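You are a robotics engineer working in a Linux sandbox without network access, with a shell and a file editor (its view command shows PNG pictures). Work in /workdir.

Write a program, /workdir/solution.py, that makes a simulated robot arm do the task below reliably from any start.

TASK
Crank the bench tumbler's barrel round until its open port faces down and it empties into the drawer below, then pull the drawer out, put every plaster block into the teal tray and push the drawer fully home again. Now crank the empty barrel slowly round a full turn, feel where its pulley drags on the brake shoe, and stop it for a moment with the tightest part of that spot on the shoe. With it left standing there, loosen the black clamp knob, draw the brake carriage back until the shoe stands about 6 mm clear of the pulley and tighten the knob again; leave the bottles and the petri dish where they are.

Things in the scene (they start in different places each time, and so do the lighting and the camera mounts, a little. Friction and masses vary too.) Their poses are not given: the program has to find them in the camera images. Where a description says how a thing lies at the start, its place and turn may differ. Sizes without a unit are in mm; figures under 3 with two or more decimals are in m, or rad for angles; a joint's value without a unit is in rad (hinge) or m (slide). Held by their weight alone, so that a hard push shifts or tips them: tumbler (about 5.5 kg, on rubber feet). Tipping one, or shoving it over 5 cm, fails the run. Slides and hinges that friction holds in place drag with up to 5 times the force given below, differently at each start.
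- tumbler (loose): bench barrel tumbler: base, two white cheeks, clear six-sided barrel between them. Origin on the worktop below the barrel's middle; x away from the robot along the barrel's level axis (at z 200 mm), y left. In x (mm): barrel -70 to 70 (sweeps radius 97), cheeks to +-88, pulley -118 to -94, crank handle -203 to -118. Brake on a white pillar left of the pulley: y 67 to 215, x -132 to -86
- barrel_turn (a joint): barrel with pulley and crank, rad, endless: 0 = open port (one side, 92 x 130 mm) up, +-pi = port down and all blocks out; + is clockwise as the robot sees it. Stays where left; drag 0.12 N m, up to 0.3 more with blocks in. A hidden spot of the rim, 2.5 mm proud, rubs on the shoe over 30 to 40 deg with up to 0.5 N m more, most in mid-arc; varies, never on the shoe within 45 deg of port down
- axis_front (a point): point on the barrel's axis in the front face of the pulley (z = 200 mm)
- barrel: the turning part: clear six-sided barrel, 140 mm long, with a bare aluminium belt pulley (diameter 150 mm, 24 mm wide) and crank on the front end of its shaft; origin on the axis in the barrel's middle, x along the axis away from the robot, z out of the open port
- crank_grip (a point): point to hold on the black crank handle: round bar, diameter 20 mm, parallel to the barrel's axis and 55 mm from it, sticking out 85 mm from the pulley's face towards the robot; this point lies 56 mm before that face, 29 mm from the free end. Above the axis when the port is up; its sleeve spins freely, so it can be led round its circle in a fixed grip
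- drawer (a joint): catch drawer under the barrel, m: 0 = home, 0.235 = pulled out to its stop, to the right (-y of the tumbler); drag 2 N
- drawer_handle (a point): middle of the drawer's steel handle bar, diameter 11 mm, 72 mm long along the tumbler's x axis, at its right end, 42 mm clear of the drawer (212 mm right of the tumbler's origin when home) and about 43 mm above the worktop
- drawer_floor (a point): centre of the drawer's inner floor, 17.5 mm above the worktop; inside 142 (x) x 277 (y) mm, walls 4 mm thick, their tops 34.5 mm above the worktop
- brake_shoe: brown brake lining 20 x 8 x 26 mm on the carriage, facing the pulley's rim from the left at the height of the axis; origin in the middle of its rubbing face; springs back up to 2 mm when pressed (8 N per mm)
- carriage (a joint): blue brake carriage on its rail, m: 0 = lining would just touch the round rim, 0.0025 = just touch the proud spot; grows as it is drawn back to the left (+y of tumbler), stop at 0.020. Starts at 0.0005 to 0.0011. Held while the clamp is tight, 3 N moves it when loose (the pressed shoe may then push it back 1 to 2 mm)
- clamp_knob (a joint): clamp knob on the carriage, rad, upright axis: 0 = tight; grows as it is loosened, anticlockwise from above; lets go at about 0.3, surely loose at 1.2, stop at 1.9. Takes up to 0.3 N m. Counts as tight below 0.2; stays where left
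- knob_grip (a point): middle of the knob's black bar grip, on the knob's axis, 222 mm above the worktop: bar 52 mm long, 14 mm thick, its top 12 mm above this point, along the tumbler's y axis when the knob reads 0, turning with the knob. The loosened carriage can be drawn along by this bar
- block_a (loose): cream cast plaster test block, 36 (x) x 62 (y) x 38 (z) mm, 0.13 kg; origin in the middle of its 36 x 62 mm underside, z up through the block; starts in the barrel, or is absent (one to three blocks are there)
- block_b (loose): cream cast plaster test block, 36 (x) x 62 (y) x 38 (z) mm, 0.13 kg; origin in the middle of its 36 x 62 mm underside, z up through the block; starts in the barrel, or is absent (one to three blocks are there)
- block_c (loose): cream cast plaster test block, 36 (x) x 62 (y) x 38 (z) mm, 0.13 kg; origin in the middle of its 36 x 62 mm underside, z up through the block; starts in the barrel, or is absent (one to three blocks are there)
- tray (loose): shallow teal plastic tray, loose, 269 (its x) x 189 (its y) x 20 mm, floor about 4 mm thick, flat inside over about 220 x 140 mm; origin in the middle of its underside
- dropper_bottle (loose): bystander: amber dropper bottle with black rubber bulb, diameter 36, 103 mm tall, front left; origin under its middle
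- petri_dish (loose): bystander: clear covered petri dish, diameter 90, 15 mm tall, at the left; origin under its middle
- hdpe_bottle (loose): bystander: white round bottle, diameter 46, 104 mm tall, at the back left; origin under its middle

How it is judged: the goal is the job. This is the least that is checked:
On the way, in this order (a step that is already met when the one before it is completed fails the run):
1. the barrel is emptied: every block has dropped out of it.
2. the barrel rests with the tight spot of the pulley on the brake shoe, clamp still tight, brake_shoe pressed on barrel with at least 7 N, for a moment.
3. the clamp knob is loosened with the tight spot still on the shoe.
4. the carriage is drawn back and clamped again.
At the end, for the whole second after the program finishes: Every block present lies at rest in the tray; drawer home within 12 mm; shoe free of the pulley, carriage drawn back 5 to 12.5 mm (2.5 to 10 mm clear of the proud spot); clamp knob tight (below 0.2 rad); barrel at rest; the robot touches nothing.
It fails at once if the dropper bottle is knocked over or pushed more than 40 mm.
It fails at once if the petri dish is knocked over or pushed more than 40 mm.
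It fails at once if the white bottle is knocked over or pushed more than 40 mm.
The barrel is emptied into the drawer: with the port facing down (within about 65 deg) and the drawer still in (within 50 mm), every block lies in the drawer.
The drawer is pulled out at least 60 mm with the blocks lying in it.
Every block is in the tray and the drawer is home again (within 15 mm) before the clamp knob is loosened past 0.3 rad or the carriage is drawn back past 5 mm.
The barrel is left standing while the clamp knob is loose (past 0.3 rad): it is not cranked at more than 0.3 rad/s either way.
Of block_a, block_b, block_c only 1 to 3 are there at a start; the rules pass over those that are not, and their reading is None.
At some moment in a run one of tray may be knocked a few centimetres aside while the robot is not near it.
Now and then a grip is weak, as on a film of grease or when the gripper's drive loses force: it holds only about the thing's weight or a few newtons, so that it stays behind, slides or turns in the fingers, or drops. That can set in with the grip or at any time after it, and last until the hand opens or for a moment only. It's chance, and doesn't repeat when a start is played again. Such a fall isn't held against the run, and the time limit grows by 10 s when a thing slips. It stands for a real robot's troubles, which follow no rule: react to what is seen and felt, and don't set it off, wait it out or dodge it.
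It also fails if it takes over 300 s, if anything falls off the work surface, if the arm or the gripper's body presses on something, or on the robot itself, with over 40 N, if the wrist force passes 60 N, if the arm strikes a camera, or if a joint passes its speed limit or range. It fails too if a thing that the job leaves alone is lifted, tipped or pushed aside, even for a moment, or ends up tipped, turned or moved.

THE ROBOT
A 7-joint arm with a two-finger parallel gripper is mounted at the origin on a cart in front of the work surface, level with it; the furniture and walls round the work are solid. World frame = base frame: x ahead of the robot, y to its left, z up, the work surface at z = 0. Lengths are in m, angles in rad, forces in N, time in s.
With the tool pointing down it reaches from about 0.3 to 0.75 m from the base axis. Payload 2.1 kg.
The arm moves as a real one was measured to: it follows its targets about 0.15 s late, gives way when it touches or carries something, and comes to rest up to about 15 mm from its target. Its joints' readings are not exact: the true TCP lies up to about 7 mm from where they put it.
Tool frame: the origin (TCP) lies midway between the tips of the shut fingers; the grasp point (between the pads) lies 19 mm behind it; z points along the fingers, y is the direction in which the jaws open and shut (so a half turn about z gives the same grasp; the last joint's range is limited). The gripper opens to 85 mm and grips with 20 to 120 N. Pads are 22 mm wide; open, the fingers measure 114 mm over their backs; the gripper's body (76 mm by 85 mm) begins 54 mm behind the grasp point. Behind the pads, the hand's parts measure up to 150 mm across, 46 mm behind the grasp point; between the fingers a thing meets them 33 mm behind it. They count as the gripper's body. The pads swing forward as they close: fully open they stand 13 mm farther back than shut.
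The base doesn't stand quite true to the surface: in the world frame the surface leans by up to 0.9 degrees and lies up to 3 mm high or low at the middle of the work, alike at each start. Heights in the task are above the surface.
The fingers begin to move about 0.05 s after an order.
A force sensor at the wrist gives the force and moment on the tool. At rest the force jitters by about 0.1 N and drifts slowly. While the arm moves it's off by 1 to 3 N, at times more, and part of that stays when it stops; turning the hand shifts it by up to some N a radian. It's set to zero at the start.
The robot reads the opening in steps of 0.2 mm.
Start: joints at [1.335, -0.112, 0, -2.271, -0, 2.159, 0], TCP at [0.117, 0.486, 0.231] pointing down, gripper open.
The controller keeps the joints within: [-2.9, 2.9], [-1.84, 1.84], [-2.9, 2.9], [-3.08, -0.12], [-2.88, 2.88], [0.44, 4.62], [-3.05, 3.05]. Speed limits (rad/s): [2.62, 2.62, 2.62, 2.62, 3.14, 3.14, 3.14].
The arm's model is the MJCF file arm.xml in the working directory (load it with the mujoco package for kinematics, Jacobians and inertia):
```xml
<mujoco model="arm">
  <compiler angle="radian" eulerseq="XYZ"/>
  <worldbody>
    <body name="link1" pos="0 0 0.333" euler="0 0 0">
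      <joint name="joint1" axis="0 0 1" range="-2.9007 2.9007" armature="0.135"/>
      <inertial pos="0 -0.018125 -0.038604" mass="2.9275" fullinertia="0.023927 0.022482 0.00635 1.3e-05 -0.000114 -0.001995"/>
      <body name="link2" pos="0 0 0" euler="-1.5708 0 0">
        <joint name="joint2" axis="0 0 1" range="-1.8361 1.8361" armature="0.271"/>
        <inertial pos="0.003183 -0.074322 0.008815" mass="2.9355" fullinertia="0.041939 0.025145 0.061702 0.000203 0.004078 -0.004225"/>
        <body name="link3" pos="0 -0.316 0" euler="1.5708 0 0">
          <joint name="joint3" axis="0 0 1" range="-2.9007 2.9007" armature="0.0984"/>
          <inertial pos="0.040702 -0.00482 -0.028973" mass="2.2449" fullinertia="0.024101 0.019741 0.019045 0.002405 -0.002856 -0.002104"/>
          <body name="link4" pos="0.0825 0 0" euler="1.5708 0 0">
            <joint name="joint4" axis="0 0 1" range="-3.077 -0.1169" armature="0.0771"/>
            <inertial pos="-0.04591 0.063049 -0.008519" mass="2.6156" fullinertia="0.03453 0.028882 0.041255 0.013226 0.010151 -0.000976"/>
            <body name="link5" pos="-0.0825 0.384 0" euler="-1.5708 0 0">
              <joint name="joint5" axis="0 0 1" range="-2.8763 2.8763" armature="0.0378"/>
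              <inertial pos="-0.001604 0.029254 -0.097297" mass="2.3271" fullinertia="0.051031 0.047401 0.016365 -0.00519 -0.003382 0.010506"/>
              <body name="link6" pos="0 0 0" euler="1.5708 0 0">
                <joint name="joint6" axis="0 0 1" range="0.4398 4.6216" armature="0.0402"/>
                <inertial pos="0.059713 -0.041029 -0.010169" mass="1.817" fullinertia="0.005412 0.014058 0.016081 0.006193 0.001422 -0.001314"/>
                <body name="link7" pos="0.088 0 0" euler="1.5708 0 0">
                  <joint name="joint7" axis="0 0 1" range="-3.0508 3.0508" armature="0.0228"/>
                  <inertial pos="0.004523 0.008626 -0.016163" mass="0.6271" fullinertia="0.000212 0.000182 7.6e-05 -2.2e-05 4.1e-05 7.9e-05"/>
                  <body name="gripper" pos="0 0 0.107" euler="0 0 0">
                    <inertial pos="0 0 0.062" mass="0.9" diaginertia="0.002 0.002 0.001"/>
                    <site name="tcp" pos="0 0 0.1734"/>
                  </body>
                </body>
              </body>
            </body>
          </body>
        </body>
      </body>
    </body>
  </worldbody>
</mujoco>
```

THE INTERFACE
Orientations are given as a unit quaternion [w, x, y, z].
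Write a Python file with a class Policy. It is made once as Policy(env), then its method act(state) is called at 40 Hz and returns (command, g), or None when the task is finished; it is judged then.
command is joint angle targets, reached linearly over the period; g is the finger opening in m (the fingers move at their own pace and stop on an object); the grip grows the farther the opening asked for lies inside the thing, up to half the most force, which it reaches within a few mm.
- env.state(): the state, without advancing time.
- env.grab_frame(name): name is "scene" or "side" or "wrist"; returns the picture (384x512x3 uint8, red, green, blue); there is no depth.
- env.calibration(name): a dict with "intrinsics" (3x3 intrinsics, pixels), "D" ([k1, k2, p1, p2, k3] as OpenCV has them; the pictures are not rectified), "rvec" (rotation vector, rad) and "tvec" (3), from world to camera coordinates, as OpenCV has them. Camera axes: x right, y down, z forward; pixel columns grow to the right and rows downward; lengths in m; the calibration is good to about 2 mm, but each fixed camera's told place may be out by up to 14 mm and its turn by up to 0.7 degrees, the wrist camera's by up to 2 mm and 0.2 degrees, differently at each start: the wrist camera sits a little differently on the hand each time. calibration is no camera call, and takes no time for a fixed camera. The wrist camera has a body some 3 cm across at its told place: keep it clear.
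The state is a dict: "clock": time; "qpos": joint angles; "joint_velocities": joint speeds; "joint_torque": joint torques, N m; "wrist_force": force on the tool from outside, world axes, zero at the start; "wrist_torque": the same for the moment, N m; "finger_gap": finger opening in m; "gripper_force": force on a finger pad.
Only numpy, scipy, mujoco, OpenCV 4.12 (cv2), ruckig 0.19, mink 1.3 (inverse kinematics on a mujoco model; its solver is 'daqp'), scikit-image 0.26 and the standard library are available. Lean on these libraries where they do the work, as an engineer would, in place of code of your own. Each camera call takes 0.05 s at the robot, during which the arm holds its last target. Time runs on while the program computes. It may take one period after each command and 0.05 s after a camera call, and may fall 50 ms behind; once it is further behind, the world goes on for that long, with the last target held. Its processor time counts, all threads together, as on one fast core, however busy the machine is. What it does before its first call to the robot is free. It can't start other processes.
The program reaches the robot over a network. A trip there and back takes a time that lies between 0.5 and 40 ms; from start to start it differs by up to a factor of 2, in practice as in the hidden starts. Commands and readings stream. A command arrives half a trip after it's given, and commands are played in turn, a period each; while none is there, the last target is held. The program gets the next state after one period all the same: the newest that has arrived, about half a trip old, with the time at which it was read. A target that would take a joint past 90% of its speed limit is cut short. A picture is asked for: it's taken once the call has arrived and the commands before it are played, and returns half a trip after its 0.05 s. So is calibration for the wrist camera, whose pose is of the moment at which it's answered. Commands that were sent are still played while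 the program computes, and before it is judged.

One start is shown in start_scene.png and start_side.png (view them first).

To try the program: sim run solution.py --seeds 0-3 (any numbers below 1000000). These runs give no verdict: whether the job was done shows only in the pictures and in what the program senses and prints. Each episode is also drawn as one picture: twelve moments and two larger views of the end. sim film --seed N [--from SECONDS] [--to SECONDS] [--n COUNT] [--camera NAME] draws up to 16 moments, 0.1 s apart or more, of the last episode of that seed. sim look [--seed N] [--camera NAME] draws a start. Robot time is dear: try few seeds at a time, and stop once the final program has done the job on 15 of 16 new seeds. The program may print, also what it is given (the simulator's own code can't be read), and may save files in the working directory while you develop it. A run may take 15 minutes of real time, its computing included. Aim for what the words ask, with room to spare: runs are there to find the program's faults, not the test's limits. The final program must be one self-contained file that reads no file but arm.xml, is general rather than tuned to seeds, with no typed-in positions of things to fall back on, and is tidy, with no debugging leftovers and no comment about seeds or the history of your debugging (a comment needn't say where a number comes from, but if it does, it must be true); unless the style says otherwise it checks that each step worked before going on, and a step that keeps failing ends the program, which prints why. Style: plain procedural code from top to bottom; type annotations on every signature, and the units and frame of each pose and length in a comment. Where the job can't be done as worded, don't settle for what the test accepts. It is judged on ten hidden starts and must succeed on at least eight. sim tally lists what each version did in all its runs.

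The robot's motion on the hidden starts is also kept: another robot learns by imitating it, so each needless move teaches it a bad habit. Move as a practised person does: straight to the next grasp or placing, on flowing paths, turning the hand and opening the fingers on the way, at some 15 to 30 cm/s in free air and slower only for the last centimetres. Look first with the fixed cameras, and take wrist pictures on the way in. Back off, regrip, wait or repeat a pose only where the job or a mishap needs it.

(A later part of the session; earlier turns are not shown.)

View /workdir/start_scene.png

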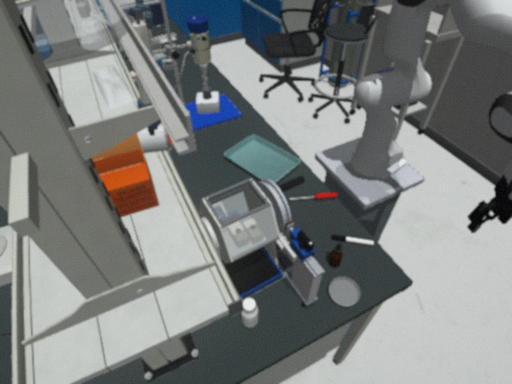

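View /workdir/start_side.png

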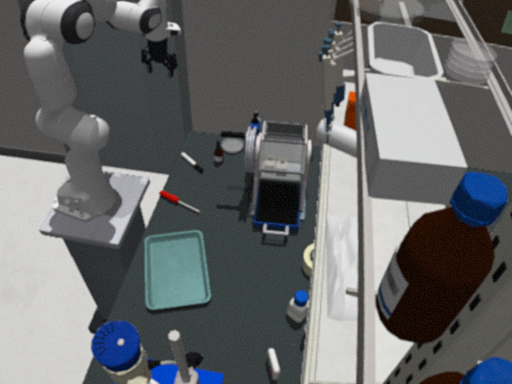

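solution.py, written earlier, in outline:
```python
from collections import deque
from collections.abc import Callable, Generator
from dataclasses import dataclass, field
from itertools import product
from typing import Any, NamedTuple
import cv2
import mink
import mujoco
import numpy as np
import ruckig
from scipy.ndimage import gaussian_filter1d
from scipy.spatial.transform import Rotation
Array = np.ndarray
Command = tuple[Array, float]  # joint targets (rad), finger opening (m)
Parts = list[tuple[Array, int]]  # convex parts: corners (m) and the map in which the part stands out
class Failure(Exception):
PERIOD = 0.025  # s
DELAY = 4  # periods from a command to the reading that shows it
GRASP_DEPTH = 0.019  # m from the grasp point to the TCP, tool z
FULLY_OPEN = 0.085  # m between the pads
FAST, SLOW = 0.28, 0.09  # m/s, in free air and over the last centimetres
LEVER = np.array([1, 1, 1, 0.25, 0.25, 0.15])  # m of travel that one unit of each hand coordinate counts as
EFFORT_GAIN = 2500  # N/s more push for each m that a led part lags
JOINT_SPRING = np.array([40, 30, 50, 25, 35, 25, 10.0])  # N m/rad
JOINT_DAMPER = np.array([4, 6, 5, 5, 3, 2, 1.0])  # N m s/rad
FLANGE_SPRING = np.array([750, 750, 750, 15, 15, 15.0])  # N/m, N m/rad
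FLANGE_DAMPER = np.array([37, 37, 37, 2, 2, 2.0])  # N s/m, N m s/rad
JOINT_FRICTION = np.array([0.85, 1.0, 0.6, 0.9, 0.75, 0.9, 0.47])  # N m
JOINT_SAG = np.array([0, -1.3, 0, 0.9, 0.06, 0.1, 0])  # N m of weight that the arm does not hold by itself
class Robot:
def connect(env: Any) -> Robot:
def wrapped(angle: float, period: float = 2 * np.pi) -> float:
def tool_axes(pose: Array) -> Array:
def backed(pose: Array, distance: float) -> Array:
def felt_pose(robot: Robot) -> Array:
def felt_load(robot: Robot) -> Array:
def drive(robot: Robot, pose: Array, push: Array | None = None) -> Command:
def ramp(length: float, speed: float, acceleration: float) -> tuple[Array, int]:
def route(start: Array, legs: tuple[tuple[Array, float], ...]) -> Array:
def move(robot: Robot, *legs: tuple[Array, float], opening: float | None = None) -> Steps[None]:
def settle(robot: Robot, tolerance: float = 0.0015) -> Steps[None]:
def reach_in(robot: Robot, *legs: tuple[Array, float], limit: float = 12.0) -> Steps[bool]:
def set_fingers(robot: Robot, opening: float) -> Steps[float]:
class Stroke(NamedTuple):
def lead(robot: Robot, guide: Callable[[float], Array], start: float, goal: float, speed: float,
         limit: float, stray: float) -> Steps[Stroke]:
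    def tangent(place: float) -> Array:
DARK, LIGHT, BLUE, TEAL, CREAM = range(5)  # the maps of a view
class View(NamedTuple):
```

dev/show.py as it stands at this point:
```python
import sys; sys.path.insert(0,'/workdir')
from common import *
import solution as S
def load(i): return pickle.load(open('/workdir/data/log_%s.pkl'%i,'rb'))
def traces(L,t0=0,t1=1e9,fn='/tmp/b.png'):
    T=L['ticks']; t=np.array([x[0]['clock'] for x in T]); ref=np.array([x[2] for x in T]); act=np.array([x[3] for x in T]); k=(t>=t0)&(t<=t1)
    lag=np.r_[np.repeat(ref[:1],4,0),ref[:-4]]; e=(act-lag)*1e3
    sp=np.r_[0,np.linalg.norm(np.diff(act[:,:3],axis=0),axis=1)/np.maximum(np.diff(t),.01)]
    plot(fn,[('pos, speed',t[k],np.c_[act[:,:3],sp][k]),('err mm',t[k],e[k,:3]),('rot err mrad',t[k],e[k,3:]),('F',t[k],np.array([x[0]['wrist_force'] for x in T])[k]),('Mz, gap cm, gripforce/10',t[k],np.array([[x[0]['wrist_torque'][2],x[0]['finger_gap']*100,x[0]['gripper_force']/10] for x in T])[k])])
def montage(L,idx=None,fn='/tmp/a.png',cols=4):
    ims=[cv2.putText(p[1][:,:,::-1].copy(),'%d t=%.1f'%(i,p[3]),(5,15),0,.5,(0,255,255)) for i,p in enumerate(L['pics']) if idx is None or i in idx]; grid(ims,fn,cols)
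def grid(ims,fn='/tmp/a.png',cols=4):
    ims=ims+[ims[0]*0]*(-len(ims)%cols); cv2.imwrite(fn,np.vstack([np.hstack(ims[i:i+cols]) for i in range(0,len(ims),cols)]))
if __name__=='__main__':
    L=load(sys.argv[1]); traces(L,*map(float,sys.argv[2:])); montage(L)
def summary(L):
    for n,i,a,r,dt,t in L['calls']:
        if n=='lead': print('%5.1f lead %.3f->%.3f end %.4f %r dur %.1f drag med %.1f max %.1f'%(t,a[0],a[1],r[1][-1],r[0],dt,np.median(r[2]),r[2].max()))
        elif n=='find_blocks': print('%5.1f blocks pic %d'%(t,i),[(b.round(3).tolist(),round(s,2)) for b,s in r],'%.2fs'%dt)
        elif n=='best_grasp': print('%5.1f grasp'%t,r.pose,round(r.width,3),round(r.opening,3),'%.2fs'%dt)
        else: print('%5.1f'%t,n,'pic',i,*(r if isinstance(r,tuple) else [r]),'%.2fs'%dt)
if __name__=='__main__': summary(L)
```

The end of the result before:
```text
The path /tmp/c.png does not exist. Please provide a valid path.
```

```bash
cd /workdir/dev; sed -i "s/^import solution as S$/import solution as S\nsys.modules['program']=S/" show.py; python show.py 18807; python -c "
from show import *
L=load('45353'); summary(L); traces(L,52,70)
P=[]
for i in ('45353','18807'):
  c=[c for c in load(i)['calls'] if c[0]=='lead' and c[2][3]==35]
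  for x in c[1:3]: P.append((i,x[3][1],x[3][2]))
plot('/tmp/c.png',P)
"
```

```text
  0.0 spot_tumbler pic 0 [ 0.593   0.069   0.      0.      0.     -0.      0.      0.      0.0008  0.    ] 0.07s
  2.8 fit_crank pic 1 [ 0.6042  0.0457  0.0037 -0.0028 -0.0005 -0.0393 -0.0709  0.      0.0008  0.    ] 0.7258064516129032 0.89s
  4.8 lead -0.071->3.142 end 3.2108 '' dur 3.0 drag med 5.1 max 16.2
 10.4 fit_drawer pic 2 [ 0.6068  0.0456  0.0018 -0.002  -0.0003 -0.0387  3.2108 -0.0077  0.0008  0.    ] 0.3850574712643678 0.01s
 12.6 lead -0.008->0.225 end 0.2265 '' dur 2.0 drag med 6.4 max 9.2
 14.9 find_tray pic 3 [ 0.3767 -0.3101  0.      0.      0.      2.0787] 0.06s
 16.6 fit_drawer pic 4 [ 0.608   0.0457 -0.0007 -0.0007 -0.0002 -0.0411  3.2108  0.23    0.0008  0.    ] 0.7668711656441718 0.01s
 16.6 blocks pic 4 [([0.556, -0.259, 0.035, -0.001, -0.0, -0.038], 0.66), ([0.595, -0.259, 0.035, -0.0, 0.0, -0.039], 0.38), ([0.635, -0.264, 0.035, -0.0, -0.0, -0.017], 0.56)] 0.45s
 16.6 grasp [ 0.5952 -0.2586  0.0381 -0.0059 -0.1498 -0.0391] 0.062 0.084 0.06s
 19.2 find_tray pic 5 [ 0.3813 -0.3082  0.      0.      0.      2.1212] 0.00s
 19.2 free_place pic 5 [0.068 0.    0.004] 0.00s
 24.6 fit_drawer pic 6 [ 0.608   0.0457 -0.0008 -0.0008  0.     -0.0412  3.2108  0.23    0.0008  0.    ] 0.7804878048780488 0.01s
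 24.6 blocks pic 6 [([0.637, -0.264, 0.035, -0.0, -0.0, 0.025], 0.55), ([0.555, -0.258, 0.035, 0.0, -0.001, -0.018], 0.71)] 0.04s
 24.6 grasp [ 0.5546 -0.2581  0.038  -0.0027 -0.15   -0.0177] 0.062 0.084 0.04s
 27.0 find_tray pic 7 [ 0.3829 -0.309   0.      0.      0.      2.1224] 0.00s
 27.0 free_place pic 7 [-0.004  0.     0.004] 0.00s
 32.2 fit_drawer pic 8 [ 0.6081  0.0457 -0.0008 -0.001   0.0004 -0.0413  3.2108  0.23    0.0008  0.    ] 0.7804878048780488 0.02s
 32.2 blocks pic 8 [([0.637, -0.264, 0.035, -0.0, -0.0, -0.025], 0.59)] 0.02s
 32.2 grasp [ 0.6372 -0.2635  0.038  -0.0038 -0.1499 -0.0255] 0.062 0.084 0.02s
 34.6 find_tray pic 9 [ 0.3839 -0.3101  0.      0.      0.      2.122 ] 0.00s
 34.6 free_place pic 9 [-0.068  0.     0.004] 0.00s
 39.9 fit_drawer pic 10 [ 0.61    0.0455 -0.002   0.      0.0007 -0.0385  3.2108  0.2275  0.0008  0.    ] 0.45977011494252873 0.02s
 41.5 lead 0.228->-0.006 end -0.0079 '' dur 2.0 drag med 4.8 max 7.2
 46.2 fit_crank pic 11 [ 0.604   0.0493  0.003  -0.0056  0.0002 -0.0311  3.1136  0.      0.0008  0.    ] 0.5277777777777778 0.16s
 47.9 lead 3.114->9.397 end 9.4132 '' dur 11.0 drag med 3.2 max 13.0
 59.0 tight_spot pic 11 6.750715021346107 3.1864782902868 9.572268491428058 0.00s
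 59.0 lead 9.413->6.751 end 6.7580 '' dur 5.3 drag med 3.3 max 13.3
 67.1 fit_clamp pic 12 [ 0.6041  0.0468  0.0031 -0.0065  0.0004 -0.0318  6.758   0.      0.0008 -0.0129] 0.5911949685534591 0.05s
 68.8 lead -0.013->1.571 end 1.5756 '' dur 1.8 drag med 1.0 max 1.2
 70.6 lead 0.003->0.009 end 0.0081 '' dur 2.0 drag med 7.4 max 11.0
 72.6 lead 1.576->0.000 end 0.0005 '' dur 1.8 drag med 1.5 max 2.3
 75.8 fit_clamp pic 13 [ 0.6041  0.0468  0.0031 -0.0065  0.0004 -0.0318  6.758   0.      0.0055  0.0006] 0.6163522012578616 0.09s
 77.9 lead 0.001->1.571 end 1.5760 '' dur 1.9 drag med 1.0 max 1.2
 79.8 lead 0.007->0.009 end 0.0079 'it sticks' dur 3.1 drag med 2.5 max 4.8
 84.9 fit_clamp pic 14 [ 0.6041  0.0468  0.0031 -0.0073  0.0001 -0.0318  6.758   0.      0.0059  1.5852] 0.5246913580246914 0.05s
 88.9 fit_clamp pic 15 [ 0.6041  0.0468  0.0031 -0.008   0.0001 -0.0318  6.758   0.      0.0058  1.5868] 0.5308641975308642 0.08s
 92.9 fit_clamp pic 16 [ 0.6041  0.0468  0.0031 -0.0087 -0.0003 -0.0318  6.758   0.      0.0055  1.5861] 0.5246913580246914 0.05s
  0.0 spot_tumbler pic 0 [ 0.602   0.174   0.      0.      0.     -0.04    0.      0.      0.0008  0.    ] 0.06s
  2.4 fit_crank pic 1 [ 0.6205  0.1597  0.0035 -0.0038 -0.001  -0.0706  0.0179  0.      0.0008  0.    ] 0.7520661157024794 0.59s
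  4.5 lead 0.018->3.142 end 3.1734 '' dur 2.9 drag med 9.4 max 19.8
 10.0 fit_drawer pic 2 [ 0.6199  0.1597  0.0012 -0.0032 -0.0011 -0.0689  3.1734 -0.0083  0.0008  0.    ] 0.47701149425287354 0.01s
 12.1 lead -0.008->0.225 end 0.2265 '' dur 2.0 drag med 8.8 max 11.0
 14.4 find_tray pic 3 [ 0.4603 -0.3359  0.      0.      0.      2.066 ] 0.06s
 16.1 fit_drawer pic 4 [ 0.6211  0.1597 -0.0002 -0.0024 -0.0015 -0.0699  3.1734  0.2304  0.0008  0.    ] 0.754601226993865 0.01s
 16.1 blocks pic 4 [([0.644, -0.109, 0.036, 0.0, 0.0, 3.039], 0.65)] 0.02s
 16.1 grasp [ 0.6437 -0.109   0.039  -0.0153 -0.1484 -0.1028] 0.062 0.084 0.02s
 18.4 find_tray pic 5 [ 0.4603 -0.3353  0.      0.      0.      2.0643] 0.00s
 18.4 free_place pic 5 [0.068 0.    0.004] 0.00s
 23.6 fit_drawer pic 6 [ 0.6221  0.1596 -0.0015 -0.0013 -0.0014 -0.0671  3.1734  0.228   0.0008  0.    ] 0.46551724137931033 0.01s
 25.7 lead 0.228->-0.006 end -0.0077 '' dur 2.0 drag med 7.6 max 10.4
 30.4 fit_crank pic 7 [ 0.6174  0.1632  0.0045 -0.0077 -0.0008 -0.0642  3.0706  0.      0.0008  0.    ] 0.5136612021857924 0.15s
 32.1 lead 3.071->9.354 end 9.3695 '' dur 11.0 drag med 8.7 max 18.4
 43.2 tight_spot pic 7 6.796816907033733 8.85957697074203 8.968456609486324 0.00s
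 43.2 lead 9.370->6.797 end 6.8034 '' dur 5.2 drag med 8.7 max 18.2
 51.2 fit_clamp pic 8 [ 0.6162  0.1602  0.0043 -0.0082 -0.0005 -0.0646  6.8034  0.      0.0008 -0.0102] 0.5157232704402516 0.08s
 53.3 lead -0.010->1.571 end 1.5757 '' dur 1.9 drag med 1.1 max 1.3
 55.2 lead 0.004->0.009 end 0.0081 '' dur 2.0 drag med 7.4 max 10.1
 57.2 lead 1.576->0.000 end 0.0004 '' dur 1.9 drag med 1.4 max 2.3
 60.4 fit_clamp pic 9 [ 0.6162  0.1602  0.0043 -0.008  -0.0006 -0.0646  6.8034  0.      0.0049  0.0042] 0.4968553459119497 0.09s
 62.0 lead 0.004->1.571 end 1.5763 '' dur 1.9 drag med 1.1 max 1.3
 63.9 lead 0.007->0.009 end 0.0078 'it sticks' dur 3.1 drag med 3.5 max 5.5
 69.1 fit_clamp pic 10 [ 0.6162  0.1602  0.0043 -0.0082  0.0001 -0.0646  6.8034  0.      0.0051  1.5741] 0.48148148148148145 0.05s
 73.0 fit_clamp pic 11 [ 0.6162  0.1602  0.0043 -0.0082  0.0004 -0.0646  6.8034  0.      0.0052  1.5754] 0.49382716049382713 0.04s
 77.0 fit_clamp pic 12 [ 0.6162  0.1602  0.0043 -0.0082  0.0004 -0.0646  6.8034  0.      0.0052  1.5764] 0.4691358024691358 0.05s
```

View /tmp/a.png

View /tmp/b.png

View /tmp/c.png

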